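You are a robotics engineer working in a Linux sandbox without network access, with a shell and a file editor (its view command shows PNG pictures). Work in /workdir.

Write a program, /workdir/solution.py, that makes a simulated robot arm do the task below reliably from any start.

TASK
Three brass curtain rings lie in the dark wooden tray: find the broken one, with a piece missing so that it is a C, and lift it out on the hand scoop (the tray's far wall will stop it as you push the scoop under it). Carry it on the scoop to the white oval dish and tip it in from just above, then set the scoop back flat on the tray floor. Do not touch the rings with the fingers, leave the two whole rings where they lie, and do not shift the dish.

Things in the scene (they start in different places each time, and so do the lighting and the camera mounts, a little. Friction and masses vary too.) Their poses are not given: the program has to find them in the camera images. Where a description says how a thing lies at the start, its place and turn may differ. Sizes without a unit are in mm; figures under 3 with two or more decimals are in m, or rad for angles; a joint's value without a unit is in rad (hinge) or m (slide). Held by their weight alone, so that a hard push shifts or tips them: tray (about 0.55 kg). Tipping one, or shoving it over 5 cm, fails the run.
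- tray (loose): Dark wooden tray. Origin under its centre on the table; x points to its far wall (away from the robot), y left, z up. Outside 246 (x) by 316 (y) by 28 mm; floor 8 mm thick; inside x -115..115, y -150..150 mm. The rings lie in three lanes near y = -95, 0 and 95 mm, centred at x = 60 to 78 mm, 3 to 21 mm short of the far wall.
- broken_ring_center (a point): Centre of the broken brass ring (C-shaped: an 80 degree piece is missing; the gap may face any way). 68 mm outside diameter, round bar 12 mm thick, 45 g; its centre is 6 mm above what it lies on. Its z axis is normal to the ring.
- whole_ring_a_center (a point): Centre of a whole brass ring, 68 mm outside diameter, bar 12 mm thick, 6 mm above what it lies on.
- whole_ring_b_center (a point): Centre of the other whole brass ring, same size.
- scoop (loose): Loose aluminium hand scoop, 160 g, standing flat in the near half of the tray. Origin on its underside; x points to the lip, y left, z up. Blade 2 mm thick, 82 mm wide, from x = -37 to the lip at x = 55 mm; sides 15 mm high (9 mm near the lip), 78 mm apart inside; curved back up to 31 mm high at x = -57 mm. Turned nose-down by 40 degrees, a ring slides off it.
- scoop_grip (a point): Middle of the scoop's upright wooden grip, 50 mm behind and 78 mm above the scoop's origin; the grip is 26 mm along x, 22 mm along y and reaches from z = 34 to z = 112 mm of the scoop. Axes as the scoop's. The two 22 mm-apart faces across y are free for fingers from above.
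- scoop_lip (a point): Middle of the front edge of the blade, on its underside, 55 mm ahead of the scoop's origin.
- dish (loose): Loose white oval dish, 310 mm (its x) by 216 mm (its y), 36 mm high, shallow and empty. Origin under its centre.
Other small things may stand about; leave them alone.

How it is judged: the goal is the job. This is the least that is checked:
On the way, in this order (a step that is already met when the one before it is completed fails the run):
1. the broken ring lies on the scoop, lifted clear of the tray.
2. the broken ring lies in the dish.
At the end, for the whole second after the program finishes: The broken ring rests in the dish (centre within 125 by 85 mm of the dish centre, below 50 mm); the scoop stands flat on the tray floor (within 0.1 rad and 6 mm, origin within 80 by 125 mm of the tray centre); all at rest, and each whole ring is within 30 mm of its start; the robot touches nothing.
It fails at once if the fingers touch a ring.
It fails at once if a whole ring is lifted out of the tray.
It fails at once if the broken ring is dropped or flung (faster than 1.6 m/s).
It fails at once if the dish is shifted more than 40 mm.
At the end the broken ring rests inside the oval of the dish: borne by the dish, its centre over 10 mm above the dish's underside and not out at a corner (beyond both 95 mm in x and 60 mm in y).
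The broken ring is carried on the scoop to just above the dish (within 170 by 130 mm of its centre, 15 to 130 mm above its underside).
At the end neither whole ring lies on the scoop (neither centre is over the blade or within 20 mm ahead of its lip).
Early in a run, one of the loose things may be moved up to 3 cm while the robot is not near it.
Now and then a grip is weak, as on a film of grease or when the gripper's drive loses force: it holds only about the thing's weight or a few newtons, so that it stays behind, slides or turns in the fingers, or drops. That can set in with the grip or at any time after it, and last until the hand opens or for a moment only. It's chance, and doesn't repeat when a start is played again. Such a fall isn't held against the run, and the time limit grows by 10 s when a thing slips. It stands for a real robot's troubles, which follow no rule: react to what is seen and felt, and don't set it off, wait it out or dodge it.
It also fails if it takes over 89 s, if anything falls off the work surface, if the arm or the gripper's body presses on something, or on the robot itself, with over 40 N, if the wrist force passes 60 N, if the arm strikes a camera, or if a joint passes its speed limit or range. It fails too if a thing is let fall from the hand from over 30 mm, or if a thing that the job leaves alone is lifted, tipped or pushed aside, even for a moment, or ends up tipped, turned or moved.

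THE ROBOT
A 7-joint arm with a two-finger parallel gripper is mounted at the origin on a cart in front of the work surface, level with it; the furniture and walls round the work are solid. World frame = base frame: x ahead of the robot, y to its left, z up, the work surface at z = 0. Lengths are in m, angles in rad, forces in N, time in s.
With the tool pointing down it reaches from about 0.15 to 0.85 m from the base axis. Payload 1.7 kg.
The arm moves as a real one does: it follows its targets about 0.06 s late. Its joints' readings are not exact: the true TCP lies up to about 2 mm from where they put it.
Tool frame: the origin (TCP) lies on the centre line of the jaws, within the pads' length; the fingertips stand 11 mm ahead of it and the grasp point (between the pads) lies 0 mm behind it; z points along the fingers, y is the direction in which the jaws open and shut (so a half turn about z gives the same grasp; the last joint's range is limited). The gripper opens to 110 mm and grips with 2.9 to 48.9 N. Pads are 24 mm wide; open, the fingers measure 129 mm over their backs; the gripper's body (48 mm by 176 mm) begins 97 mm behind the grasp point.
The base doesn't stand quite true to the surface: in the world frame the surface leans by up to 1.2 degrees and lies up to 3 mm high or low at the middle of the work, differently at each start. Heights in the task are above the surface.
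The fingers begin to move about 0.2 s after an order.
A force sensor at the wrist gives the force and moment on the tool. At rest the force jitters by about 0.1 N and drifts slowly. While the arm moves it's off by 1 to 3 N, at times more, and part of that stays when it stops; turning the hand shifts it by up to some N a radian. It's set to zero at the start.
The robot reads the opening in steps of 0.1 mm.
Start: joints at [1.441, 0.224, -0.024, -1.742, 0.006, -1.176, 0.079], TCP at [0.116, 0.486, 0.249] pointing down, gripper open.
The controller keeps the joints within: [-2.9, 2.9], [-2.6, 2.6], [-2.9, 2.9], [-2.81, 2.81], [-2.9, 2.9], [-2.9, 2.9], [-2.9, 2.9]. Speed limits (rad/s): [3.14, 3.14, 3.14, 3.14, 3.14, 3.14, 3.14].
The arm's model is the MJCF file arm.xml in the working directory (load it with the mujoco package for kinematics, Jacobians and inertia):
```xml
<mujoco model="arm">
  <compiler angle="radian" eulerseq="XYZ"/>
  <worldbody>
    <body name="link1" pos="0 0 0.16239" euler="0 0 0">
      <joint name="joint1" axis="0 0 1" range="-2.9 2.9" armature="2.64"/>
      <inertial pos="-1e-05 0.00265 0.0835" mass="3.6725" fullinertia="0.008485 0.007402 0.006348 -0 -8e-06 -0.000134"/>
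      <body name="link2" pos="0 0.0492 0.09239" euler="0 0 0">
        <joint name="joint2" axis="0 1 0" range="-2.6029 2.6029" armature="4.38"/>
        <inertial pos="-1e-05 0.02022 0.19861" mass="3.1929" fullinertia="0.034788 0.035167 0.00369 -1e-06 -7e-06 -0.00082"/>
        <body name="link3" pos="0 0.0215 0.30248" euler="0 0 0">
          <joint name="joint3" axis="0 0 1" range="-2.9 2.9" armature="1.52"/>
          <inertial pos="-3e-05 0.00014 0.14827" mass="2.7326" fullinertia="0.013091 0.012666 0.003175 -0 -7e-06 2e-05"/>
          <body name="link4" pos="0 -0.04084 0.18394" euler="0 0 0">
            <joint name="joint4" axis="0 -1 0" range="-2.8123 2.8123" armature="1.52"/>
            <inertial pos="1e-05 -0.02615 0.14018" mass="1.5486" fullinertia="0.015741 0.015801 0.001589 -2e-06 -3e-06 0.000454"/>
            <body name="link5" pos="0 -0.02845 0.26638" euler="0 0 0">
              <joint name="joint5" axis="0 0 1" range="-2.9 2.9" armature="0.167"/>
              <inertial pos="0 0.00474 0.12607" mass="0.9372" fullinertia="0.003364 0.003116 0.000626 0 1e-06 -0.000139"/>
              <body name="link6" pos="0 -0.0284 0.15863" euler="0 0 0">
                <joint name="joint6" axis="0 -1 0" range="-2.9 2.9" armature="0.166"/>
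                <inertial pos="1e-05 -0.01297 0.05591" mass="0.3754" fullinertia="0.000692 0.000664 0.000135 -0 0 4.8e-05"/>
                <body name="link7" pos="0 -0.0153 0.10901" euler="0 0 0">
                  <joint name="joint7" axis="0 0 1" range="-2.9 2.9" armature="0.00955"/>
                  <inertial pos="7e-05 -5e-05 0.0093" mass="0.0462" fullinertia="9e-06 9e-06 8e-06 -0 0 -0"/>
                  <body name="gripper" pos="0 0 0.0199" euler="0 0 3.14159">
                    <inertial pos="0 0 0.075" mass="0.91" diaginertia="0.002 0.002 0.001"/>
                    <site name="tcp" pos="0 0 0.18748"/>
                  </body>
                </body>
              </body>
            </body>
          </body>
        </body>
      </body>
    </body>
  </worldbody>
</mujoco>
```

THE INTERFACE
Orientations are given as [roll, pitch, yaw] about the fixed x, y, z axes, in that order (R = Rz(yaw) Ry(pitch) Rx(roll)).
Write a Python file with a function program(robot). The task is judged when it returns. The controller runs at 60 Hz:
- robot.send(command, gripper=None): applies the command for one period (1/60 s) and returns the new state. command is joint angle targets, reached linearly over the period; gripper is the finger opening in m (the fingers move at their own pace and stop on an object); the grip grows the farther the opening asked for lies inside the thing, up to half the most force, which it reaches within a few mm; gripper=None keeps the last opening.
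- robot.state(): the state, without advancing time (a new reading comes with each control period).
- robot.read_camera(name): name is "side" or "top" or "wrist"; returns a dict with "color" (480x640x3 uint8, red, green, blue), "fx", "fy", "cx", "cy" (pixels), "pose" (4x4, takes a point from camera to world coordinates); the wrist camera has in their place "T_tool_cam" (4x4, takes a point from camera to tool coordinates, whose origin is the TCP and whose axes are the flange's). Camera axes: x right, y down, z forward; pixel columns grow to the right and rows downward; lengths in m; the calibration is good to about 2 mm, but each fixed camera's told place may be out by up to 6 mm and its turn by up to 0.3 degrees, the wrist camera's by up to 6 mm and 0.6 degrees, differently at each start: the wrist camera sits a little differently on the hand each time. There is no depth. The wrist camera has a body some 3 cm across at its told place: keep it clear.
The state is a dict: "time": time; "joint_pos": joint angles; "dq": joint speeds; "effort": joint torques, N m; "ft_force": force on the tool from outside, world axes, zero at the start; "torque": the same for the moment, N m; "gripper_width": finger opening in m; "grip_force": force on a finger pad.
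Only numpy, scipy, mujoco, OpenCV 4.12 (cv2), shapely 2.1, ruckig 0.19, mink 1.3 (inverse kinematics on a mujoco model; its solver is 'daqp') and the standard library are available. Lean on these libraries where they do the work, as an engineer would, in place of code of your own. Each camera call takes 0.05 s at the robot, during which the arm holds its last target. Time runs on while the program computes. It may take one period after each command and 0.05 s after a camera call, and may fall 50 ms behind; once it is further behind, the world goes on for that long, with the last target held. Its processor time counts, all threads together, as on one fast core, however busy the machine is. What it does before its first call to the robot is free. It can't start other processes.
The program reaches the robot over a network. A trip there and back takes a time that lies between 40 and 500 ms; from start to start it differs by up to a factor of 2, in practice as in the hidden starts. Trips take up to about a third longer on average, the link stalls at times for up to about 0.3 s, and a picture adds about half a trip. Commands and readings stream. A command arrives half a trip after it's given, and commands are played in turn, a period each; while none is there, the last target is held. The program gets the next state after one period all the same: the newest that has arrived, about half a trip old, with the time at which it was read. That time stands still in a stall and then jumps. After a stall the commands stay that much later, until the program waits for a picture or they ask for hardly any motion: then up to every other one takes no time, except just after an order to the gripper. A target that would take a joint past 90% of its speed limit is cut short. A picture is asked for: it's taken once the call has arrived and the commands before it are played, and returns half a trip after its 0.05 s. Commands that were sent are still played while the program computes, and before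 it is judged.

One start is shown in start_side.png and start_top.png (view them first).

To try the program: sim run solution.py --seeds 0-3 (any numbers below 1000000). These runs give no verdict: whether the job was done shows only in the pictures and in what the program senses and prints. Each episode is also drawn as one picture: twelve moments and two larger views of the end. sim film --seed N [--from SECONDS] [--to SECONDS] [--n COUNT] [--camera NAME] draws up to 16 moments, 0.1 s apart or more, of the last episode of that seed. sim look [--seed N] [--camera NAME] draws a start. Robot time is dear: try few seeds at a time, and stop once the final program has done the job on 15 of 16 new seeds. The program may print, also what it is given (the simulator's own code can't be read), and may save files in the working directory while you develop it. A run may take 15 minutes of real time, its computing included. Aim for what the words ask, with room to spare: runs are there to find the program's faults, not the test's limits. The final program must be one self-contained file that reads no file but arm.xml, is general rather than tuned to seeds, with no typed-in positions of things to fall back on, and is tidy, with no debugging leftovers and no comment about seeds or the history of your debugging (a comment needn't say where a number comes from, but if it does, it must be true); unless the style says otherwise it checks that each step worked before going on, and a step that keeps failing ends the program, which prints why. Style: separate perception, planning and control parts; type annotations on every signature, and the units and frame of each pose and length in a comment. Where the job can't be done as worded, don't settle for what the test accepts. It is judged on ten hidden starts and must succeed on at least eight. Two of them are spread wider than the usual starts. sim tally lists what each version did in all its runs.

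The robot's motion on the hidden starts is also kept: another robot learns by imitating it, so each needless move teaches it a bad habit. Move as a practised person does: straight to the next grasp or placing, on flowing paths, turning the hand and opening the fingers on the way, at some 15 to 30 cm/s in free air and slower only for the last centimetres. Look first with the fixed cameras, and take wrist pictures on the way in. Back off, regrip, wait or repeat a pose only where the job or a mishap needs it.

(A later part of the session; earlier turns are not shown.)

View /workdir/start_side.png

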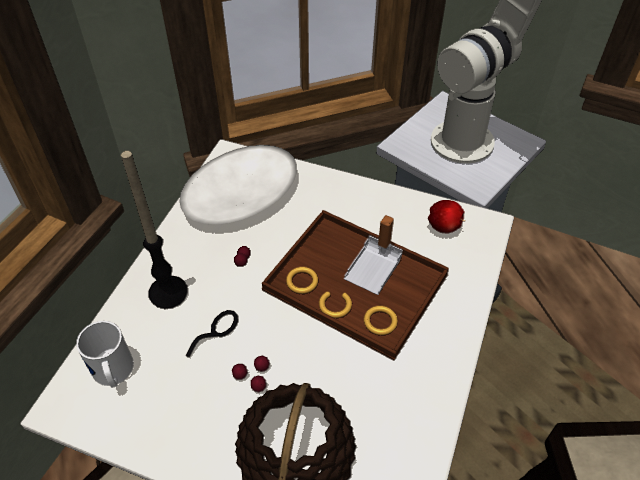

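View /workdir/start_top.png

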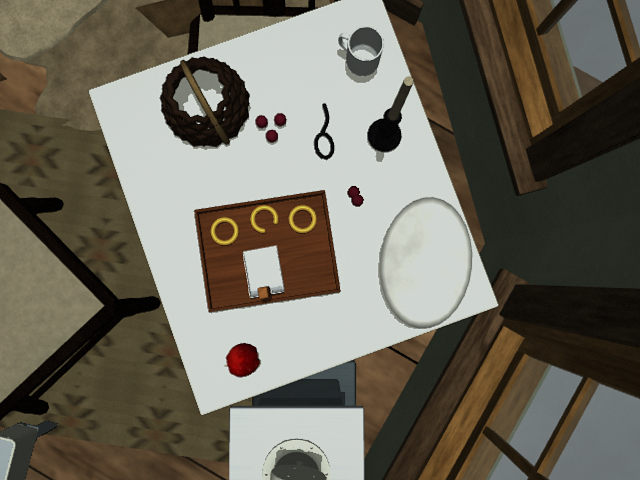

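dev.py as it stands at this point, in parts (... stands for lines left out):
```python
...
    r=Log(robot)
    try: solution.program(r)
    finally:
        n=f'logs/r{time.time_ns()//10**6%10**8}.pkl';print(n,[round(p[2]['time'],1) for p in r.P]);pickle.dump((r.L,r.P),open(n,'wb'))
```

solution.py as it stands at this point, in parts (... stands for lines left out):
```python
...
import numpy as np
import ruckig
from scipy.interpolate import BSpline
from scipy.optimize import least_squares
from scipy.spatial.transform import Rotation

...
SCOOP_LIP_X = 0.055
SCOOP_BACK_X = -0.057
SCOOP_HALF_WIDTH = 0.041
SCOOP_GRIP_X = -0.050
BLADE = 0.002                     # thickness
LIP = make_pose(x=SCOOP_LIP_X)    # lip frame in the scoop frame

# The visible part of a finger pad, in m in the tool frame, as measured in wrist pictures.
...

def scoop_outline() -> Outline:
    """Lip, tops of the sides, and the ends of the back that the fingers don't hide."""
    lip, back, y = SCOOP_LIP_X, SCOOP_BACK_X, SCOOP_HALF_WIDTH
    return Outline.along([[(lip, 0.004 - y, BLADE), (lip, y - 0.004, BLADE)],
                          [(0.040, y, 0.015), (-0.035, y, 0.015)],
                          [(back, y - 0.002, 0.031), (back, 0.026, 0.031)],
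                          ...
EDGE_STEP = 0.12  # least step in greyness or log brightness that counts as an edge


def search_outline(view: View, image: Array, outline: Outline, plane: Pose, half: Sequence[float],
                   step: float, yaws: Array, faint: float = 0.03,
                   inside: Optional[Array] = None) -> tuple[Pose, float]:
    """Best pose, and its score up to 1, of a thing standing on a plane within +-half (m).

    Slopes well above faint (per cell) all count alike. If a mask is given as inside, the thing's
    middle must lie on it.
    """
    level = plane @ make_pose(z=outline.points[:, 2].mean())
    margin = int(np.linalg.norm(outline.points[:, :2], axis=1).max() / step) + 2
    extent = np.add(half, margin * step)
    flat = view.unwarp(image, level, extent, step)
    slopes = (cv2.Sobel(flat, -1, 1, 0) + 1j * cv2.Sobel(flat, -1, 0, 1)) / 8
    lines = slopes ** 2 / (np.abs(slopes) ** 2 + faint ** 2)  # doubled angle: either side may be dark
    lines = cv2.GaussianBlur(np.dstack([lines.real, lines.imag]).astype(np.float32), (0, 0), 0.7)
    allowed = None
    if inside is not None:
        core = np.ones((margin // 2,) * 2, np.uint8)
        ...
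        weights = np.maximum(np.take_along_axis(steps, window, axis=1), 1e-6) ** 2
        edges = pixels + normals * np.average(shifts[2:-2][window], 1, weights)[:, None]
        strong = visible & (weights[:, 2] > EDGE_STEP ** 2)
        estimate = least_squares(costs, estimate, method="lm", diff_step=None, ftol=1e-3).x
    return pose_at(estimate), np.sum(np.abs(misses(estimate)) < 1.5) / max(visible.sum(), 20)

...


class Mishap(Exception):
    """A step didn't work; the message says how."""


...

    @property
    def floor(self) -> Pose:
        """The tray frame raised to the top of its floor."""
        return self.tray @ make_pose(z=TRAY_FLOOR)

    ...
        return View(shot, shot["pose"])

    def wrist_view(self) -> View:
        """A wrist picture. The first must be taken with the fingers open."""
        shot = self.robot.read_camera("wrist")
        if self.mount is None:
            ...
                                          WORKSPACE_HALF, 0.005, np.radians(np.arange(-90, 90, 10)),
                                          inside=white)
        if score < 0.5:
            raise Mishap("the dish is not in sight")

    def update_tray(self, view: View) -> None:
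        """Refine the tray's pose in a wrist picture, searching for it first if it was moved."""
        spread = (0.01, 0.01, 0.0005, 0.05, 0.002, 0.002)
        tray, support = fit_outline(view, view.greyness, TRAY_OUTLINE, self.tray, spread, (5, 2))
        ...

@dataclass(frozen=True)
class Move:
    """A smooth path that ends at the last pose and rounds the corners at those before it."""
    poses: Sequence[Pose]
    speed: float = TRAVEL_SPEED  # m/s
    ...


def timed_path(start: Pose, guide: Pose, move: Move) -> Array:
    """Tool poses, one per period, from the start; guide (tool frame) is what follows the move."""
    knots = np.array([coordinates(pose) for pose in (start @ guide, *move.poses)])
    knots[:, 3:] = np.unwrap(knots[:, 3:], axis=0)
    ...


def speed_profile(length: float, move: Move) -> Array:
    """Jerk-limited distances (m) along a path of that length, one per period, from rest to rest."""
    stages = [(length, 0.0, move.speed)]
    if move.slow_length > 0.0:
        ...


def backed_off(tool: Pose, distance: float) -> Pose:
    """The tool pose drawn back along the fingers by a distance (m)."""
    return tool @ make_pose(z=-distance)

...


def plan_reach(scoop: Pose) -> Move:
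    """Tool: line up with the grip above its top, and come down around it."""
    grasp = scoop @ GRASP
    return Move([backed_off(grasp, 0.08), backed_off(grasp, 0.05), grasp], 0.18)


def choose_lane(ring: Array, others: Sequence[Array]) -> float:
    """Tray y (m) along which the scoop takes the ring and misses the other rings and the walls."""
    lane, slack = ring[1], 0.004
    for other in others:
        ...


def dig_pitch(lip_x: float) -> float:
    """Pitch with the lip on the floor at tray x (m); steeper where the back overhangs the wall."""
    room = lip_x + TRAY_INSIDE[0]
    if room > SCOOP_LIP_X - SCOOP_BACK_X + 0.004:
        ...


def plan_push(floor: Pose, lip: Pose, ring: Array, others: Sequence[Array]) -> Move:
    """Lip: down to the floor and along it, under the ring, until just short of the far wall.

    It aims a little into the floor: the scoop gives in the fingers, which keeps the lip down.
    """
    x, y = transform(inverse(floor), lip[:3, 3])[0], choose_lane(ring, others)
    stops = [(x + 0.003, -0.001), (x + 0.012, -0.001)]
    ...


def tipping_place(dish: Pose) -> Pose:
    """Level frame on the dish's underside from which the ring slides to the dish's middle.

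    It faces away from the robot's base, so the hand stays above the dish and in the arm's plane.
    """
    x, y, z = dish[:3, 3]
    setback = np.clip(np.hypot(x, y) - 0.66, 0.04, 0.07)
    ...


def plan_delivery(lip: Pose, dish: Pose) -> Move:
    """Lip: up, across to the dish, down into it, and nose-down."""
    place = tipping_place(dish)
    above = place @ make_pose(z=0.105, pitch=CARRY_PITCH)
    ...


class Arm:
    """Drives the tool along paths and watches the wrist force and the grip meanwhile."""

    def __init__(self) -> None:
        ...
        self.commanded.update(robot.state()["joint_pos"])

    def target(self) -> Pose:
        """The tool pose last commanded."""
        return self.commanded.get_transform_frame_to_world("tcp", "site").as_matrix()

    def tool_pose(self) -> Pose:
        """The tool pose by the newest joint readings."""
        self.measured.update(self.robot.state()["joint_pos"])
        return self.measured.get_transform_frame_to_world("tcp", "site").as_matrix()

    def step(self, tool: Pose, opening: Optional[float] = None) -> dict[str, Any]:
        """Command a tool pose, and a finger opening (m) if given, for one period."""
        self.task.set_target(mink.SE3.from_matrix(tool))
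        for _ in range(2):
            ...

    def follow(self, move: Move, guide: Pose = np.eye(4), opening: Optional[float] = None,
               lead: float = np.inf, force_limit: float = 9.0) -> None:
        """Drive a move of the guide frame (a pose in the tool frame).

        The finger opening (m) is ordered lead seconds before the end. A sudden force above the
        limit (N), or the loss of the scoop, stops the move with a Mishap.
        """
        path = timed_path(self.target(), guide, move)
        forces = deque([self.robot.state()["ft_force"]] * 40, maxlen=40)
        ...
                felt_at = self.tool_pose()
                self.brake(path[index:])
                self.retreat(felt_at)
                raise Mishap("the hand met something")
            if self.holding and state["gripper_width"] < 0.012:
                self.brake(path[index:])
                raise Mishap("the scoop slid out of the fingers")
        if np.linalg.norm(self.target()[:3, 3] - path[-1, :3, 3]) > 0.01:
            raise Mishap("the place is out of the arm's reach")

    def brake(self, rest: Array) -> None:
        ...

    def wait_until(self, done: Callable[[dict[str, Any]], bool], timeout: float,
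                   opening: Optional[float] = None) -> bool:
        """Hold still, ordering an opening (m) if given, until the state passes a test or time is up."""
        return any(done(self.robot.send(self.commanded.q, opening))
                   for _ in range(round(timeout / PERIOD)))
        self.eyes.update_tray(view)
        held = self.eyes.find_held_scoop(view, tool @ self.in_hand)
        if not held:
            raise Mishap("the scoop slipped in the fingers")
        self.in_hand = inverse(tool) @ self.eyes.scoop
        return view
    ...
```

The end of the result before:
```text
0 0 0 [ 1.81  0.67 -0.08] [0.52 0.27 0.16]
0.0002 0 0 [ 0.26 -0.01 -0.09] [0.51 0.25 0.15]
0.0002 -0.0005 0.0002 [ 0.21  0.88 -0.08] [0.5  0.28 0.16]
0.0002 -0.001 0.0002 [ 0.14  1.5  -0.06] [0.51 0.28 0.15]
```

```bash
cd /workdir; python - <<'E'
s=open('part1.py').read()
s=s.replace('''    lip, back, y = SCOOP_LIP_X, SCOOP_BACK_X, SCOOP_HALF_WIDTH
''','''    lip, back = SCOOP_LIP_X, SCOOP_BACK_X
    y = SCOOP_HALF_WIDTH + 0.0002  # bright metal looks a little wider than it is
''')
s=s.replace("from scipy.optimize import least_squares","from scipy.ndimage import gaussian_filter1d, maximum_filter1d\nfrom scipy.optimize import differential_evolution, least_squares")
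s=s.replace("SCOOP_GRIP_X = -0.050\n","SCOOP_GRIP_X = -0.050\nSCOOP_GRIP_TOP = 0.112\n")
s=s.replace('''    slopes = (cv2.Sobel(flat, -1, 1, 0) + 1j * cv2.Sobel(flat, -1, 0, 1)) / 8
    lines = slopes ** 2 / (np.abs(slopes) ** 2 + faint ** 2)  # doubled angle: either side may be dark
    lines = cv2.GaussianBlur(np.dstack([lines.real, lines.imag]).astype(np.float32), (0, 0), 0.7)
''','''    lines = cv2.GaussianBlur(line_field(flat), (0, 0), 0.7)
''').replace("    flat = view.unwarp(image, level, extent, step)\n    lines = cv2.GaussianBlur(line_field(flat), (0, 0), 0.7)","    lines = cv2.GaussianBlur(line_field(view.unwarp(image, level, extent, step)), (0, 0), 0.7)")
s=s.replace('''def search_outline(''','''def line_field(image: Array, faint: float = 0.03) -> Array:
    """Cosine and sine of twice each slope's direction, so that either side may be the darker.

    Slopes well above faint (per pixel) all count alike.
    """
    slopes = (cv2.Sobel(image, -1, 1, 0) + 1j * cv2.Sobel(image, -1, 0, 1)) / 8
    lines = slopes ** 2 / (np.abs(slopes) ** 2 + faint ** 2)
    return np.dstack([lines.real, lines.imag]).astype(np.float32)


def search_outline(''')
s=s.replace('''step: float, yaws: Array, faint: float = 0.03,
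                   inside: Optional[Array] = None)''','''step: float, yaws: Array, inside: Optional[Array] = None)''')
s=s.replace('''    Slopes well above faint (per cell) all count alike. If a mask is given as inside, the thing's
    middle must lie on it.
''','''    If a mask is given as inside, the thing's middle must lie on it.
''')
s=s.replace('method="lm", diff_step=None, ftol','method="lm", ftol')
s+='''

def locate_fallen_scoop(view: View, near: Pose, half: float) -> tuple[Pose, float]:
    return near, 0.0
'''
open('part1.py','w').write(s)
E
cat > part2.py <<'E'


class Mishap(Exception):
    """A step didn't work; the message says how."""


class Hopeless(Exception):
    """The job can't go on; the message says why."""


WORKSPACE = make_pose(x=0.5)   # middle of the area in the arm's reach that is searched
WORKSPACE_HALF = (0.44, 0.64)  # m, along x and y


class Eyes:
    """Takes the pictures, and keeps what is known about the tray, the rings and the dish."""

    def __init__(self, robot: Any, tool_pose: Callable[[], Pose]) -> None:
        self.robot, self.tool_pose = robot, tool_pose
        self.mount: Optional[Pose] = None         # wrist camera in the tool frame
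        self.tray: Pose = np.eye(4)
        self.tray_levelled = False                # whether its height and lean have been measured
        self.dish: Optional[Pose] = None
        self.whole_rings: list[Array] = []        # centres, m, xy in the tray frame
        self.broken_ring: Optional[Array] = None  # likewise; None unless seen in the tray

    @property
    def floor(self) -> Pose:
        """The tray frame raised to the top of its floor."""
        return self.tray @ make_pose(z=TRAY_FLOOR)

    def top_view(self) -> View:
        shot = self.robot.read_camera("top")
        return View(shot, shot["pose"])

    def wrist_view(self) -> View:
        """A wrist picture. The first must be taken with the fingers open."""
        shot = self.robot.read_camera("wrist")
        if self.mount is None:
            self.mount = calibrate_mount(shot, self.robot.state()["gripper_width"])
        return View(shot, self.tool_pose() @ self.mount)

    def find_tray(self, view: View) -> bool:
        """Search the whole workspace for the tray."""
        guess, _ = search_outline(view, view.greyness, TRAY_OUTLINE, WORKSPACE, WORKSPACE_HALF,
                                  0.008, np.radians(np.arange(-60, 61, 6)))
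        self.tray, support = fit_outline(view, view.greyness, TRAY_OUTLINE, guess,
                                         (0.01, 0.01, 1e-4, 0.1, 1e-4, 1e-4), (5, 2))
        return support > 0.5

    def update_tray(self, view: View) -> None:
        """Refine the tray's pose in a wrist picture, searching for it first if it was moved."""
        spread = (0.01, 0.01, 0.0005, 0.05, 0.002, 0.002)
        tray, support = fit_outline(view, view.greyness, TRAY_OUTLINE, self.tray, spread, (5, 2))
        if not self.tray_levelled:
            spread, support = (0.01, 0.01, 0.005, 0.05, 0.012, 0.012), 0.0
        if support < 0.45:
            guess, _ = search_outline(view, view.greyness, TRAY_OUTLINE, self.tray, (0.05, 0.05),
                                      0.005, np.radians(np.arange(-15, 16, 3)))
            found = fit_outline(view, view.greyness, TRAY_OUTLINE, guess, spread, (12, 5, 2))
            if found[1] > support + 0.1:
                tray, support = found
        if support > 0.35:
            self.tray, self.tray_levelled = tray, True

    def update_rings(self, view: View) -> None:
        """Sort the rings in the tray into whole and broken."""
        self.broken_ring = None
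        for ring in find_rings(view, self.floor, np.subtract(TRAY_INSIDE, RING_RADIUS - 0.004)):
            centre = transform(inverse(self.tray), ring.centre)[:2]
            gaps = [np.linalg.norm(centre - known) for known in self.whole_rings]
            if ring.cover < 0.93:
                if self.broken_ring is None and min(gaps, default=1.0) > RING_RADIUS:
                    self.broken_ring = centre
            elif len(gaps) < 2:
                self.whole_rings.append(centre)
            elif min(gaps) < 1.5 * RING_RADIUS:
                self.whole_rings[np.argmin(gaps)] = centre

    def update_dish(self, view: View) -> None:
        """Search the table, which is the plane that the tray stands on, for the dish's rim."""
        white = ((view.greyness > 0.65) & (view.brightness > np.log(90))).astype(np.float32)
        x, y, _ = transform(inverse(self.tray), WORKSPACE[:3, 3])
        table = self.tray @ make_pose(x, y, yaw=-coordinates(self.tray)[3])
        dish, score = search_outline(view, view.brightness, dish_outline(0.003), table,
                                     WORKSPACE_HALF, 0.005, np.radians(np.arange(-90, 90, 10)), white)
        if score > 0.5:
            self.dish = dish

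    def standing_scoop(self, view: View) -> Optional[Pose]:
        """The scoop's pose, if it stands flat on the tray floor."""
        guess, _ = search_outline(view, view.greyness, SCOOP_OUTLINE, self.floor, (0.072, 0.120),
                                  0.003, np.radians(np.arange(-45, 46, 5)))
        scoop, support = fit_outline(view, view.greyness, SCOOP_OUTLINE, guess,
                                     (0.005, 0.005, 1e-4, 0.1, 1e-4, 1e-4), (5, 2))
        return scoop if support > 0.65 else None

    def held_scoop(self, view: View, in_hand: Pose) -> tuple[Optional[Pose], bool]:
        """The scoop in the tool frame, seen against the tray, and whether it slipped from in_hand."""
        tool, pivot = view.pose @ inverse(self.mount), make_pose(*inverse(in_hand)[:3, 3])
        expected, loose = tool @ in_hand, (0.005, 0.001, 0.005, 0.03, 0.08, 0.005)
        scoop, support = fit_outline(view, view.greyness, SCOOP_OUTLINE, expected, loose,
                                     (8, 4, 2), pivot)
        ahead, _, raised = (inverse(expected @ LIP) @ scoop @ LIP)[:3, 3]
        print("held", round(support, 2), (coordinates(inverse(expected @ LIP) @ scoop @ LIP) * [1000, 1000, 1000, 57.3, 57.3, 57.3]).round(1))
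        if support > 0.65 and abs(ahead) < 0.006 and -0.004 < raised < 0.009:
            scoop, _ = fit_outline(view, view.greyness, SCOOP_OUTLINE, expected,
                                   (0.001, 0.001, 0.0002, 0.03, 0.015, 0.005), (8, 4, 2), pivot)
            return inverse(tool) @ scoop, False
        slips = np.mgrid[-0.016:0.017:0.004, 0:1, -0.052:0.017:0.004, 0:1, -0.4:0.95:0.05, 0:1]
        guesses = expected @ pivot @ make_poses(slips.reshape(6, -1).T) @ inverse(pivot)
        scores = edge_support(view, view.greyness, SCOOP_OUTLINE, guesses, 3.0)
        scoop, support = max((fit_outline(view, view.greyness, SCOOP_OUTLINE, guess, loose, (4, 2), pivot)
                              for guess in guesses[np.argsort(-scores)[:5]]), key=lambda fit: fit[1])
        print("slip", round(support, 2), (coordinates(inverse(expected @ pivot) @ scoop @ pivot) * [1000, 1000, 1000, 57.3, 57.3, 57.3]).round(1))
        return (inverse(tool) @ scoop if support > 0.5 else None), True

    def ring_on_scoop(self, view: View, scoop: Pose) -> bool:
        """Whether a ring lies on the blade, far enough in to be carried."""
        rings = find_rings(view, scoop @ make_pose(0.012, 0.0, BLADE), (0.044, 0.020))
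        places = [transform(inverse(scoop), ring.centre) for ring in rings if ring.cover > 0.55]
        print("on scoop", np.round(places, 4))
        return any(x < SCOOP_LIP_X - 0.012 and abs(y) < 0.014 for x, y, _ in places)

    def ring_in_dish(self, view: View) -> bool:
        bottom = self.dish @ make_pose(z=0.010)
        print("in dish", [transform(inverse(bottom), ring.centre).round(3) for ring in find_rings(view, bottom, (0.12, 0.08))])
        return any(np.linalg.norm(transform(inverse(bottom), ring.centre)[:2] / DISH_AXES) < 0.75
                   for ring in find_rings(view, bottom, (0.12, 0.08)))


# ------------------------------------------------------------------------------------------------
# Planning
# ------------------------------------------------------------------------------------------------

PERIOD = 1 / 60       # s
TRAVEL_SPEED = 0.28   # m/s
CORNERING = 1.5       # m/s^2, the most sideways acceleration in a bend
TURN_RADIUS = 0.25    # m of path that one rad of turning counts as
# The tool in the scoop frame. Leaning back lets the camera see ahead, and eases the tipping.
GRASP = make_pose(SCOOP_GRIP_X, 0.0, 0.072, pitch=-0.2, roll=np.pi)
DIG_PITCH = 0.10      # keeps the lip, not the heel, on the floor
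CARRY_PITCH = -0.12   # keeps the ring on the blade
TIP_PITCH = 0.79
CARRY_HEIGHT = 0.105  # m, lip above the table: even a dangling scoop clears the rims


@dataclass(frozen=True)
class Move:
    """A smooth path that ends at the last pose and rounds the corners at those before it."""
    poses: Sequence[Pose]
    speed: float = TRAVEL_SPEED  # m/s
    slow_length: float = 0.0     # m at the end of the path ...
    slow_speed: float = 0.05     # ... that are driven at this many m/s


def timed_path(start: Pose, guide: Pose, move: Move) -> Array:
    """Tool poses, one per period, from the start; guide (tool frame) is what follows the move."""
    knots = np.array([coordinates(pose) for pose in (start @ guide, *move.poses)])
    knots[:, 3:] = np.unwrap(knots[:, 3:], axis=0)
    degree = min(2, len(knots) - 1)
    spans = np.r_[[0.0] * degree, np.linspace(0.0, 1.0, len(knots) - degree + 1), [1.0] * degree]
    spline, grid = BSpline(spans, knots, degree), np.linspace(0.0, 1.0, 400)
    rows = spline(grid)
    hops = np.diff((make_poses(rows) @ inverse(guide))[:, :3, 3], axis=0)
    strides = np.maximum(np.linalg.norm(hops, axis=1),
                         TURN_RADIUS * np.linalg.norm(np.diff(rows[:, 3:], axis=0), axis=1)) + 1e-9
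    bends = np.linalg.norm(np.gradient(hops / strides[:, None], axis=0), axis=1) / strides
    from_end = np.minimum(np.cumsum(strides), np.cumsum(strides[::-1])[::-1])
    slowing = np.clip(np.minimum(move.speed, np.sqrt(from_end)) * np.sqrt(bends / CORNERING), 1.0, 2.5)
    distance = np.r_[0.0, np.cumsum(strides * gaussian_filter1d(maximum_filter1d(slowing, 15), 15))]
    travelled = speed_profile(distance[-1], move)
    return make_poses(spline(np.interp(travelled, distance, grid))) @ inverse(guide)


def speed_profile(length: float, move: Move) -> Array:
    """Jerk-limited distances (m) along a path of that length, one per period, from rest to rest."""
    stages = [(length, 0.0, move.speed)]
    if move.slow_length > 0.0:
        stages = [(length, 0.0, move.slow_speed)]
        if length > move.slow_length + move.slow_speed / 5:
            stages.insert(0, (length - move.slow_length, move.slow_speed, move.speed))
    planner, request = ruckig.Ruckig(1), ruckig.InputParameter(1)
    request.max_acceleration, request.max_jerk = [1.0], [6.0]
    request.current_position, request.current_velocity = [0.0], [0.0]
    distances, clock = [], PERIOD
    for end, end_speed, top_speed in stages:
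        request.target_position, request.target_velocity = [end], [end_speed]
        request.max_velocity = [top_speed]
        stage = ruckig.Trajectory(1)
        planner.calculate(request, stage)
        while clock < stage.duration:
            distances.append(stage.at_time(clock)[0][0])
            clock += PERIOD
        clock -= stage.duration
        request.current_position, request.current_velocity = [end], [end_speed]
    return np.r_[distances, length]


def backed_off(tool: Pose, distance: float) -> Pose:
    """The tool pose drawn back along the fingers by a distance (m)."""
    return tool @ make_pose(z=-distance)


def raised_to(pose: Pose, height: float) -> Pose:
    """The pose moved straight up to a world height (m), unless it is higher already."""
    return make_pose(z=max(height - pose[2, 3], 0.0)) @ pose


def plan_approach(scoop: Pose) -> Move:
    """Tool: to where the wrist camera overlooks the scoop, in line with its grip."""
    return Move([backed_off(scoop @ GRASP, 0.10)])


def plan_reach(tool: Pose, scoop: Pose) -> Move:
    """Tool: line up with the grip above its top, and come down around it."""
    grasp = scoop @ GRASP
    height = -transform(inverse(grasp), tool[:3, 3])[2]
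    return Move([backed_off(grasp, gap) for gap in (0.08, 0.05) if gap < height] + [grasp], 0.18)


def choose_lane(ring: Array, others: Sequence[Array]) -> float:
    """Tray y (m) along which the scoop takes the ring and misses the other rings and the walls."""
    lane, slack = ring[1], 0.004
    for other in others:
        overlap = SCOOP_HALF_WIDTH + RING_OUTSIDE + 0.003 - abs(ring[1] - other[1])
        lane += np.sign(ring[1] - other[1]) * np.clip(overlap, 0.0, slack)
    limit = TRAY_INSIDE[1] - SCOOP_HALF_WIDTH - 0.003
    return float(np.clip(lane, -limit, limit))


def dig_pitch(lip_x: float) -> float:
    """Pitch with the lip on the floor at tray x (m); steeper where the back overhangs the wall."""
    room = lip_x + TRAY_INSIDE[0]
    if room > SCOOP_LIP_X - SCOOP_BACK_X + 0.004:
        return DIG_PITCH
    return float(np.arctan2(TRAY_RIM - TRAY_FLOOR + 0.008, min(room, 0.09)))


def plan_line_up(floor: Pose, lip: Pose, ring: Array, others: Sequence[Array]) -> Move:
    """Lip: to just above the floor, a little short of the ring (rings: m, xy in the tray frame).

    Where the way is free it never goes down, so a scoop that has slid can't be pressed on the floor.
    """
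    now, y = transform(inverse(floor), lip[:3, 3]), choose_lane(ring, others)
    reach = SCOOP_HALF_WIDTH + RING_OUTSIDE
    passed = [other[0] for other in others if min(y, now[1]) - reach < other[1] < max(y, now[1]) + reach]
    x = min([ring[0], *passed]) - RING_OUTSIDE - 0.012
    if 0.002 < x and -0.01 < now[0] < x + 0.007 and abs(now[1]) < TRAY_INSIDE[1] and now[2] < 0.005:
        return Move([floor @ make_pose(now[0], now[1], 0.009, coordinates(inverse(floor) @ lip)[3]),
                     floor @ make_pose(x, y, 0.009, pitch=DIG_PITCH)], 0.22)
    x = max(ring[0] - RING_OUTSIDE - 0.012, -0.07)
    above = floor @ make_pose(x, y, 0.06, pitch=dig_pitch(x))
    return Move([raised_to(lip, above[2, 3] + 0.02), above,
                 floor @ make_pose(x, y, 0.02, pitch=dig_pitch(x))], 0.18)


def plan_push(floor: Pose, lip: Pose, ring: Array, others: Sequence[Array]) -> Move:
    """Lip: down to the floor and along it, under the ring, until just short of the far wall.

    It aims a little into the floor: the scoop gives in the fingers, which keeps the lip down.
    """
    x = min(transform(inverse(floor), lip[:3, 3])[0], ring[0] - RING_OUTSIDE - 0.008)
    y, pitch = choose_lane(ring, others), dig_pitch(x)
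    stops = [(x + 0.002, -0.001, pitch), (x + 0.012, -0.001, pitch)]
    if pitch > DIG_PITCH:
        stops += [(0.016, -0.001, dig_pitch(0.0)), (0.036, -0.001, DIG_PITCH)]
    stops.append((TRAY_INSIDE[0] - 0.006, -0.002, DIG_PITCH))
    return Move([floor @ make_pose(along, y, z, pitch=tilt) for along, z, tilt in stops],
                0.08, 0.05, 0.06)


def plan_lift(lip: Pose) -> Move:
    """Lip: up from where it touches down until the scoop, nose-up, is clear of the tray."""
    x, y, z, yaw, _, roll = coordinates(lip)
    level = make_pose(x, y, z, yaw, 0.0, roll)
    return Move([level @ make_pose(-0.001, 0.0, 0.020),
                 level @ make_pose(-0.006, 0.0, 0.040, pitch=CARRY_PITCH)], 0.18)


def tipping_place(dish: Pose) -> Pose:
    """Level frame on the dish's underside from which the ring slides to the dish's middle.

    It faces away from the robot's base, so the hand stays above the dish and in the arm's plane.
    """
    x, y, z = dish[:3, 3]
    setback = np.clip(np.hypot(x, y) - 0.66, 0.04, 0.07)
    return make_pose(x, y, z, yaw=np.arctan2(y, x)) @ make_pose(x=-setback)


def plan_delivery(lip: Pose, dish: Pose) -> Move:
    """Lip: up, across to the dish, down into it, and nose-down."""
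    place = tipping_place(dish)
    above = place @ make_pose(z=CARRY_HEIGHT, pitch=CARRY_PITCH)
    above[:2, 3] += 0.12 * (lip[:2, 3] - above[:2, 3])
    return Move([raised_to(lip, above[2, 3]), above,
                 place @ make_pose(z=0.042, pitch=0.08), place @ make_pose(z=0.030, pitch=0.35),
                 place @ make_pose(z=0.030, pitch=TIP_PITCH)], TRAVEL_SPEED, 0.16, 0.2)


def choose_resting_place(floor: Pose, near: Pose, rings: Sequence[Array]) -> Pose:
    """The scoop pose on the tray floor, clear of the walls and rings, that is nearest to a pose."""
    places = np.mgrid[-0.045:0.046:0.005, -0.08:0.081:0.005].reshape(2, -1).T
    cost = np.linalg.norm(places - transform(inverse(floor), near[:3, 3])[:2], axis=1)
    for ring in rings:
        outside = np.abs(ring - places) - (SCOOP_LIP_X, SCOOP_HALF_WIDTH)
        gap = np.linalg.norm(np.maximum(outside, 0.0), axis=1) - RING_OUTSIDE
        cost += 100 * np.maximum(0.012 - gap, 0.0)
    return floor @ make_pose(*places[np.argmin(cost)])


def plan_return(lip: Pose, place: Pose, height: float) -> Move:
    """Lip: up, levelling on the way, to a height (m) above a resting place (a scoop pose)."""
    x, y, z, yaw, pitch, _ = coordinates(lip)
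    hover = place @ LIP @ make_pose(z=height)
    cruise = max(hover[2, 3], place[2, 3] + CARRY_HEIGHT - TRAY_FLOOR)
    inbound = raised_to(hover, cruise)
    inbound[:2, 3] += 0.15 * (lip[:2, 3] - hover[:2, 3])
    return Move([make_pose(x, y, max(z, cruise), yaw, 0.6 * pitch), inbound, hover])


def plan_set_down(tool: Pose, in_hand: Pose, place: Pose) -> Move:
    """Tool: down until the scoop stands at a place (a scoop pose).

    A scoop that hangs nose-down lands on its lip and is rolled flat about it, turning in the fingers.
    """
    scoop = tool @ in_hand
    droop = coordinates(inverse(place) @ scoop)[4]
    droop = droop if droop > 0.04 else 0.0
    landing = place @ LIP @ make_pose(z=0.0005)
    touching = landing @ make_pose(pitch=droop) @ inverse(in_hand @ LIP)
    x, _, z = inverse(in_hand)[:3, 3]
    pinch = np.array([x, 0.0, (z - PAD_TIP_Z + min(SCOOP_GRIP_TOP, z - PAD_ROOT_Z)) / 2])
    pinches = [transform(landing @ make_pose(pitch=share * droop) @ inverse(LIP), pinch)
               for share in ((1.0, 0.5, 0.0) if droop else (1.0,))]
    poses = [make_pose(*(point - pinches[0])) @ touching for point in pinches]
    if tool[2, 3] > touching[2, 3] + 0.025:
        poses.insert(0, make_pose(z=0.025) @ touching)
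    return Move(poses, 0.18, 0.008 + np.linalg.norm(pinches[-1] - pinches[0]), 0.04 + 0.05 * droop)


# ------------------------------------------------------------------------------------------------
# Control
# ------------------------------------------------------------------------------------------------

OPEN = 0.060     # m, finger opening around the grip
CLOSED = 0.020   # m, squeezes hard enough to seat the grip between the pads
HOLD = 0.0216    # m, some 15 N: firm, yet the scoop slides before it presses hard on anything
EMPTY = 0.015    # m, an opening below this has nothing in it
WEAK_GRIP = 8.0  # N


class Arm:
    """Drives the tool along paths and watches the wrist force and the grip meanwhile."""

    def __init__(self, robot: Any) -> None:
        model = mujoco.MjModel.from_xml_path("arm.xml")
        self.commanded, self.measured = mink.Configuration(model), mink.Configuration(model)
        self.task = mink.FrameTask("tcp", "site", position_cost=1.0, orientation_cost=0.5)
        speeds = {model.joint(index).name: 2.2 for index in range(model.njnt)}  # rad/s
        self.limits = [mink.ConfigurationLimit(model, min_distance_from_limits=0.03),
                       mink.VelocityLimit(model, speeds)]
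        self.robot = robot
        self.commanded.update(robot.state()["joint_pos"])
        self.expect_firm_grip = False

    def target(self) -> Pose:
        """The tool pose last commanded."""
        return self.commanded.get_transform_frame_to_world("tcp", "site").as_matrix()

    def tool_pose(self) -> Pose:
        """The tool pose by the newest joint readings."""
        self.measured.update(self.robot.state()["joint_pos"])
        return self.measured.get_transform_frame_to_world("tcp", "site").as_matrix()

    def step(self, tool: Pose, opening: Optional[float] = None) -> dict[str, Any]:
        """Command a tool pose, and a finger opening (m) if given, for one period."""
        self.task.set_target(mink.SE3.from_matrix(tool))
        for _ in range(2):
            velocity = mink.solve_ik(self.commanded, [self.task], PERIOD * 0.6, "daqp", damping=2e-5,
                                     limits=self.limits)
            self.commanded.integrate_inplace(velocity, PERIOD * 0.6)
        return self.robot.send(self.commanded.q, opening)

    def follow(self, move: Move, guide: Pose = np.eye(4), opening: Optional[float] = None,
               lead: float = np.inf, force_limit: float = 9.0) -> None:
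        """Drive a move of the guide frame (a pose in the tool frame).

        The finger opening (m) is ordered lead seconds before the end. A sudden force above the
        limit (N), or a grip that gives way, stops the move with a Mishap.
        """
        path = timed_path(self.target(), guide, move)
        forces = deque([self.robot.state()["ft_force"]] * 40, maxlen=40)
        for index, tool in enumerate(path):
            state = self.step(tool, opening if (len(path) - index) * PERIOD <= lead else None)
            forces.append(state["ft_force"])
            recent = np.array(forces)
            if np.linalg.norm(np.median(recent[-5:], axis=0) - recent[:20].mean(axis=0)) > force_limit:
                for pose in timed_path(self.target(), np.eye(4), Move([self.tool_pose()])):
                    self.step(pose)
                raise Mishap("the hand met something")
            if self.expect_firm_grip and state["grip_force"] < WEAK_GRIP:
                for ahead in (1, 2, 2, 3, 3):
                    self.step(path[min(index + ahead, len(path) - 1)])
                raise Mishap("the grip gave way")
        if np.linalg.norm(self.target()[:3, 3] - path[-1, :3, 3]) > 0.01:
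            raise Mishap("the place is out of the arm's reach")

    def wait_until(self, done: Callable[[dict[str, Any]], bool], timeout: float,
                   opening: Optional[float] = None) -> bool:
        """Hold still, ordering an opening (m) if given, until the state passes a test or time is up."""
        return any(done(self.robot.send(self.commanded.q, opening))
                   for _ in range(round(timeout / PERIOD)))

    def feels_scoop(self) -> bool:
        """Whether anything is between the holding fingers."""
        return self.robot.state()["grip_force"] > 0.5

    def release(self) -> None:
        self.expect_firm_grip = False
        if not self.wait_until(lambda state: state["gripper_width"] > 0.026, 2.0, OPEN):
            raise Mishap("the fingers didn't open")
E
cat > part3.py <<'E'


# ------------------------------------------------------------------------------------------------
# The job
# ------------------------------------------------------------------------------------------------

MAX_MISHAPS = 6


class Job:
    """The steps of the job, each checked, and the way back to them after a mishap."""

    def __init__(self, robot: Any) -> None:
        self.arm = Arm(robot)
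        self.eyes = Eyes(robot, self.arm.tool_pose)
        self.scoop: Pose = np.eye(4)         # where the scoop stood when last seen out of the hand
        self.in_hand: Optional[Pose] = None  # the scoop in the tool frame, while it is held
        self.loaded = False                  # the broken ring lies on the scoop
        self.delivered = False               # the broken ring lies in the dish

    def run(self) -> None:
        self.survey()
        for mishaps in range(MAX_MISHAPS + 1):
            try:
                if mishaps:
                    self.recover()
                else:
                    self.arm.follow(plan_approach(self.scoop), opening=OPEN)
                    self.look_at_loose_scoop()
                self.carry_on()
                return
            except Mishap as mishap:
                print(f"mishap: {mishap}")
        raise Hopeless("too many mishaps")

    def carry_on(self) -> None:
        """Do what is left of the job, starting with the open hand near the scoop."""
        if not self.delivered:
            self.pick_up()
            if not self.loaded:
                self.scoop_ring()
            self.lift()
            self.deliver()
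        elif not self.scoop_is_back():
            self.pick_up()
        if self.in_hand is not None:
            self.put_down()
        self.withdraw()

    # --- Steps ---

    def survey(self) -> None:
        """Find the tray, the rings and the scoop from above."""
        eyes = self.eyes
        for _ in range(3):
            view = eyes.top_view()
            eyes.whole_rings.clear()
            if eyes.find_tray(view):
                eyes.update_rings(view)
                self.scoop = eyes.standing_scoop(view)
                if self.scoop is not None and eyes.broken_ring is not None and len(eyes.whole_rings) == 2:
                    return
        raise Hopeless("no tray with the scoop, one broken and two whole rings is in sight")

    def look_at_loose_scoop(self) -> None:
        """With the open hand near the scoop, measure it and find the broken ring."""
        eyes = self.eyes
        view = eyes.wrist_view()
        scoop = None
        if self.is_over_tray(self.scoop, 0.03):
            eyes.update_tray(view)
            eyes.update_rings(view)
            scoop = eyes.standing_scoop(view)
        if scoop is None:
            scoop, score = locate_fallen_scoop(view, self.scoop, 0.04)
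            if score < 0.3:
                raise Mishap("the scoop is not where it should be")
        self.scoop = scoop
        if not self.delivered:
            self.loaded = eyes.ring_on_scoop(view, scoop)
            if not self.loaded and eyes.broken_ring is None:
                self.find_stray_ring(view)

    def find_stray_ring(self, view: View) -> None:
        """See if a ring that is neither on the scoop nor in the tray has landed in the dish."""
        if self.eyes.dish is not None:
            self.delivered = self.eyes.ring_in_dish(view) or self.eyes.ring_in_dish(self.eyes.top_view())

    def pick_up(self) -> None:
        """Take the scoop by its grip, and look for the dish while the fingers close."""
        arm, eyes = self.arm, self.eyes
        arm.follow(plan_reach(arm.target(), self.scoop), opening=CLOSED, lead=0.25)
        if eyes.dish is None:
            eyes.update_dish(eyes.top_view())
        firm = arm.wait_until(lambda state: state["grip_force"] > WEAK_GRIP, 1.2)
        x, _, z, _, pitch, _ = coordinates(inverse(self.scoop) @ arm.tool_pose())
        self.in_hand = inverse(make_pose(x, 0.0, z, 0.0, pitch, np.pi))
        if not firm or abs(arm.robot.state()["gripper_width"] - HOLD) > 0.005:
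            raise Mishap("the fingers didn't get a firm hold of the grip")
        arm.expect_firm_grip = True

    def scoop_ring(self) -> None:
        """Line the scoop up behind the broken ring and push it under."""
        eyes = self.eyes
        if eyes.broken_ring is None:
            self.move_lip(plan_return(self.lip(), self.resting_place(eyes.floor), 0.065))
            view = self.check_hold()
            eyes.update_rings(view)
            if eyes.broken_ring is None:
                self.find_stray_ring(view)
                raise Mishap("the broken ring is neither in the tray nor on the scoop")
        self.move_lip(plan_line_up(eyes.floor, self.lip(), eyes.broken_ring, eyes.whole_rings))
        eyes.update_rings(self.check_hold())
        if eyes.broken_ring is None:
            raise Mishap("the broken ring is not in front of the scoop")
        self.move_lip(plan_push(eyes.floor, self.lip(), eyes.broken_ring, eyes.whole_rings))
        eyes.broken_ring = None

    def lift(self) -> None:
        """Raise the scoop clear, and check that the ring came with it."""
        self.move_lip(plan_lift(self.lip()))
        view = self.check_hold() if self.is_over_tray(self.lip(), 0.0) else self.eyes.wrist_view()
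        self.loaded = self.eyes.ring_on_scoop(view, self.arm.tool_pose() @ self.in_hand)
        if not self.loaded:
            raise Mishap("the ring is not on the scoop")

    def deliver(self) -> None:
        """Carry the ring to the dish, tip it in, and check that it lies there."""
        eyes = self.eyes
        if eyes.dish is None:
            eyes.update_dish(eyes.top_view())
        if eyes.dish is None:
            raise Hopeless("the dish is not in sight")
        self.move_lip(plan_delivery(self.lip(), eyes.dish))
        for steeper in (0.12, 0.0):
            view = eyes.wrist_view()
            self.loaded = eyes.ring_on_scoop(view, self.arm.tool_pose() @ self.in_hand)
            self.delivered = not self.loaded and eyes.ring_in_dish(view)
            if self.delivered:
                return
            if steeper:
                self.move_lip(Move([self.lip() @ make_pose(-0.012, 0.0, -0.004, pitch=steeper)], 0.05))
        raise Mishap("the ring is not seen in the dish")

    def put_down(self) -> None:
        """Bring the scoop back above the tray, and stand it on the floor."""
        self.move_lip(plan_return(self.lip(), self.resting_place(self.lip()), 0.065))
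        self.check_hold()
        self.set_down(self.resting_place(self.arm.target() @ self.in_hand))

    def set_down(self, place: Pose) -> None:
        self.arm.expect_firm_grip = False
        self.arm.follow(plan_set_down(self.arm.target(), self.in_hand, place), force_limit=15.0)
        self.scoop, self.in_hand = place, None
        self.arm.release()

    def withdraw(self) -> None:
        """Draw the hand off the grip, and check that the scoop stands where it belongs."""
        clear = backed_off(self.scoop @ GRASP, 0.09)
        if self.arm.target()[2, 3] < clear[2, 3] - 0.01:
            self.arm.follow(Move([make_pose(*(clear - self.arm.target())[:3, 3]) @ self.arm.target()]))
            self.look_at_loose_scoop()
        print("end", coordinates(inverse(self.eyes.floor) @ self.scoop).round(3), np.round(self.eyes.whole_rings, 3).tolist(), coordinates(self.eyes.tray).round(3))
        if not self.scoop_is_back():
            raise Mishap("the scoop doesn't stand flat and clear on the tray floor")

    # --- Recovery ---

    def recover(self) -> None:
        """Get to where the scoop stands somewhere, the open hand is near it, and the ring is placed."""
        arm = self.arm
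        arm.expect_firm_grip = False
        if self.in_hand is not None:
            self.stand_slipped_scoop()
        else:
            self.find_fallen_scoop(self.scoop)
        self.look_at_loose_scoop()

    def stand_slipped_scoop(self) -> None:
        """Stand the scoop in the tray, however it now sits in the fingers, and let go of it."""
        arm, eyes = self.arm, self.eyes
        for height in (0.075, 0.11, None):
            in_hand = None
            if self.is_over_tray(self.lip(), 0.0):
                view = eyes.wrist_view()
                in_hand, _ = eyes.held_scoop(view, inverse(GRASP))
            if not arm.wait_until(lambda state: state["grip_force"] > 0.5, 0.3):
                lost_at, self.in_hand = arm.target() @ self.in_hand, None
                self.find_fallen_scoop(lost_at)
                return
            if in_hand is not None:
                self.in_hand, scoop = in_hand, arm.tool_pose() @ in_hand
                eyes.update_tray(view)
                eyes.update_rings(view)
                if eyes.ring_on_scoop(view, scoop):
                    eyes.broken_ring = None
                x, y, z, yaw, _, _ = coordinates(inverse(eyes.floor) @ scoop @ LIP)
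                print("lip", x, y, z, yaw)
                if z < 0.012 and x > 0.0:
                    self.set_down(eyes.floor @ make_pose(x, y, yaw=yaw) @ inverse(LIP))
                    return
                if z > 0.024 or height != 0.075:
                    self.set_down(self.resting_place(scoop))
                    return
            if height is not None:
                height = height if self.is_over_tray(self.lip(), 0.0) else 0.11
                place = self.resting_place(eyes.floor @ make_pose(x=-0.02))
                guide = inverse(GRASP) @ LIP
                arm.follow(plan_return(arm.target() @ guide, place, height), guide)
        raise Hopeless("the scoop can't be made out in the fingers")

    def find_fallen_scoop(self, near: Pose) -> None:
        """Open and raise the hand, find the scoop around a pose, and bring the hand above it."""
        arm, eyes = self.arm, self.eyes
        x, y, _, yaw, _, _ = coordinates(near)
        near = make_pose(x, y, eyes.tray[2, 3], yaw)
        lookout = backed_off(near @ GRASP, 0.16)
        arm.release()
        arm.follow(Move([raised_to(arm.target(), lookout[2, 3]), lookout]))
        view = eyes.wrist_view()
        scoop = eyes.standing_scoop(view)
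        if scoop is None:
            scoop, score = locate_fallen_scoop(view, near, 0.13)
            if score < 0.3:
                raise Hopeless("the scoop is not in sight, or doesn't stand upright")
        self.scoop = scoop
        arm.follow(plan_approach(scoop))

    # --- Helpers ---

    def lip(self) -> Pose:
        """Where the held scoop's lip is commanded to be."""
        return self.arm.target() @ self.in_hand @ LIP

    def move_lip(self, move: Move) -> None:
        self.arm.follow(move, self.in_hand @ LIP, HOLD)

    def check_hold(self) -> View:
        """Take a wrist picture over the tray, and measure the tray and the scoop in the fingers."""
        view = self.eyes.wrist_view()
        self.eyes.update_tray(view)
        in_hand, slipped = self.eyes.held_scoop(view, self.in_hand)
        if slipped:
            raise Mishap("the scoop slipped in the fingers")
        self.in_hand = in_hand
        return view

    def is_over_tray(self, pose: Pose, margin: float) -> bool:
        """Whether the pose lies over the tray's floor, or at most a margin (m) beyond it."""
        x, y, _ = transform(inverse(self.eyes.tray), pose[:3, 3])
        return abs(x) < TRAY_INSIDE[0] + margin and abs(y) < TRAY_INSIDE[1] - 0.035 + margin

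    def resting_place(self, near: Pose) -> Pose:
        eyes = self.eyes
        rings = eyes.whole_rings + ([] if eyes.broken_ring is None else [eyes.broken_ring])
        return choose_resting_place(eyes.floor, near, rings)

    def scoop_is_back(self) -> bool:
        """Whether the loose scoop stands flat, well inside the tray, with no ring on or at its blade."""
        scoop = inverse(self.eyes.floor) @ self.scoop
        x, y, z, _, pitch, roll = coordinates(scoop)
        rings = [transform(inverse(scoop), np.r_[ring, 0.0]) for ring in self.eyes.whole_rings]
        return (abs(x) < 0.07 and abs(y) < 0.115 and abs(z) < 0.004 and np.hypot(pitch, roll) < 0.05
                and all(ahead > SCOOP_LIP_X + 0.028 or abs(aside) > 0.06 for ahead, aside, _ in rings))


def program(robot: Any) -> None:
    try:
        Job(robot).run()
        print("done: the broken ring lies in the dish and the scoop is back in the tray")
    except Hopeless as reason:
        print(f"stopped: {reason}")
E
cat part1.py part2.py part3.py > solution.py
cat > dev.py <<'E'
import sys,pickle,time,importlib.util
sp=importlib.util.spec_from_file_location('solution','solution.py');solution=importlib.util.module_from_spec(sp);sys.modules['solution']=solution;sp.loader.exec_module(solution)
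class Log:
    """fault=(pictures taken, steps after, opening, steps it lasts, hide force)"""
    def __init__(s,r,fault=None): s.r=r;s.L=[];s.P=[];s.f=fault;s.on=None;s.g=None
    def mask(s,st):
        if s.f and s.f[4] and s.on is not None and 0<=len(s.L)-s.on<s.f[3]+40 and st['grip_force']>.05: st=dict(st,grip_force=14.)
        return st
    def state(s): return s.mask(s.r.state())
    def send(s,q,g=None):
        if g is not None: s.g=g
        f=s.f
        if f:
            if s.on is None and len(s.P)==f[0] and len(s.L)-s.P[-1][3]>=f[1]: s.on=len(s.L)
            if s.on is not None and s.on>=0:
                if s.g>.03: s.on=-10**6;g=s.g
                else: g=f[2] if len(s.L)-s.on<f[3] else s.g
        st=s.r.send(q,g);s.L.append((q.copy(),g,st));return s.mask(st)
    def read_camera(s,n):
        p=s.r.read_camera(n);s.P.append((n,p,s.r.state(),len(s.L)));return p
def program(robot,fault=None):
    r=Log(robot,fault)
    try: solution.program(r)
    finally:
        low=[round(l[2]['time'],2) for l in r.L if 0.021<l[2]['gripper_width']<.0225 and .0<l[2]['grip_force']<11]
        n=f'logs/r{time.time_ns()//10**6%10**8}.pkl';print(n,[round(p[2]['time'],1) for p in r.P],'low',low[:1],low[-1:],len(low));pickle.dump((r.L,r.P),open(n,'wb'))
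E
sim run dev.py --seeds 7-10
```

```text
seed 7: ran (17.91 s, 0.31 s of it while the program computed)
  peaks (forces smoothed over 0.04 s; joint_speed as a share of its limit): {'wrist_N': 3.56, 'joint_speed': 0.4}
  printed:
    on scoop []
    held 0.96 [-0.1 -0.1 -0.7 -0.1  0.1  0. ]
    held 0.82 [ 0.6  0.   1.2  0.  -1.2 -0. ]
    on scoop [[ 0.0254 -0.0046  0.008 ]]
    on scoop []
    in dish [array([-0.002,  0.001,  0.006])]
    held 0.96 [-0.1 -0.  -0.2 -0.  -0.2 -0. ]
    end [-0.01  -0.08   0.    -0.002  0.     0.   ] [[0.065, 0.003], [0.074, 0.094]] [ 0.472  0.12   0.001 -0.116  0.001  0.014]
    done: the broken ring lies in the dish and the scoop is back in the tray
    logs/r19908187.pkl [0.3, 2.6, 4.0, 5.7, 8.5, 11.4, 13.8, 16.4] low [4.08] [4.08] 1
seed 8: ran (18.15 s, 0.3 s of it while the program computed)
  peaks (forces smoothed over 0.04 s; joint_speed as a share of its limit): {'wrist_N': 3.43, 'joint_speed': 0.53}
  printed:
    on scoop []
    held 0.96 [-0.   0.2 -0.1  0.1 -0.   0. ]
    held 0.82 [ 1.6 -0.4  2.6 -0.2 -1.6 -0. ]
    on scoop [[0.0256 0.005  0.008 ]]
    on scoop []
    in dish [array([ 0.006, -0.006,  0.006])]
    held 0.96 [-0.2 -0.1 -0.4 -0.1  0.2  0. ]
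    end [-0.045 -0.08   0.     0.004  0.    -0.   ] [[0.075, -0.001], [0.063, -0.098]] [ 0.53   0.143 -0.003  0.108  0.013 -0.003]
    done: the broken ring lies in the dish and the scoop is back in the tray
    logs/r19909064.pkl [0.3, 3.0, 4.4, 5.7, 8.4, 12.0, 14.0, 16.7] low [4.5] [4.5] 1
seed 9: ran (17.12 s, 0.32 s of it while the program computed)
  peaks (forces smoothed over 0.04 s; joint_speed as a share of its limit): {'wrist_N': 5.62, 'joint_speed': 0.78}
  printed:
    on scoop []
    held 0.96 [-0.4  0.1 -2.4  0.1 -0.4 -0. ]
    held 0.81 [ 1.3  0.   1.4 -0.  -2.2 -0. ]
    on scoop [[ 0.0245 -0.0014  0.008 ]]
    on scoop []
    in dish [array([-0.007, -0.005,  0.006])]
    held 0.98 [ 0.1  0.   0.3 -0.  -1.7  0. ]
    end [-0.044 -0.08  -0.     0.001  0.    -0.   ] [[0.075, -0.094], [0.062, 0.098]] [ 0.554  0.098 -0.004  0.082  0.015 -0.007]
    done: the broken ring lies in the dish and the scoop is back in the tray
    logs/r19910367.pkl [0.2, 3.1, 4.4, 5.5, 8.1, 11.2, 13.2, 15.7] low [4.53] [4.53] 1
seed 10: ran (18.29 s, 0.32 s of it while the program computed)
  peaks (forces smoothed over 0.04 s; joint_speed as a share of its limit): {'wrist_N': 4.02, 'joint_speed': 0.41}
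  printed:
    on scoop []
    held 0.96 [ 0.2  0.2 -0.5  0.   0.   0. ]
    held 0.8 [ 1.1 -0.4  2.4 -0.2 -1.1 -0. ]
    on scoop [[ 0.026  -0.0048  0.008 ]]
    on scoop []
    in dish [array([-0.003, -0.003,  0.006])]
    held 0.96 [-0.1 -0.1 -0.3 -0.   0.5 -0. ]
    end [-0.035 -0.079  0.     0.    -0.    -0.   ] [[0.069, -0.003], [0.07, -0.093]] [ 0.569  0.142  0.    -0.148  0.02   0.004]
    done: the broken ring lies in the dish and the scoop is back in the tray
    logs/r19903336.pkl [0.3, 3.0, 4.4, 5.5, 8.4, 11.9, 14.1, 16.8] low [] [] 0
seed 7 drawn, picture: /workdir/pics/film_24_7.png
seed 8 drawn, picture: /workdir/pics/film_24_8.png
seed 9 drawn, picture: /workdir/pics/film_24_9.png
seed 10 drawn, picture: /workdir/pics/film_24_10.png
4 run
```

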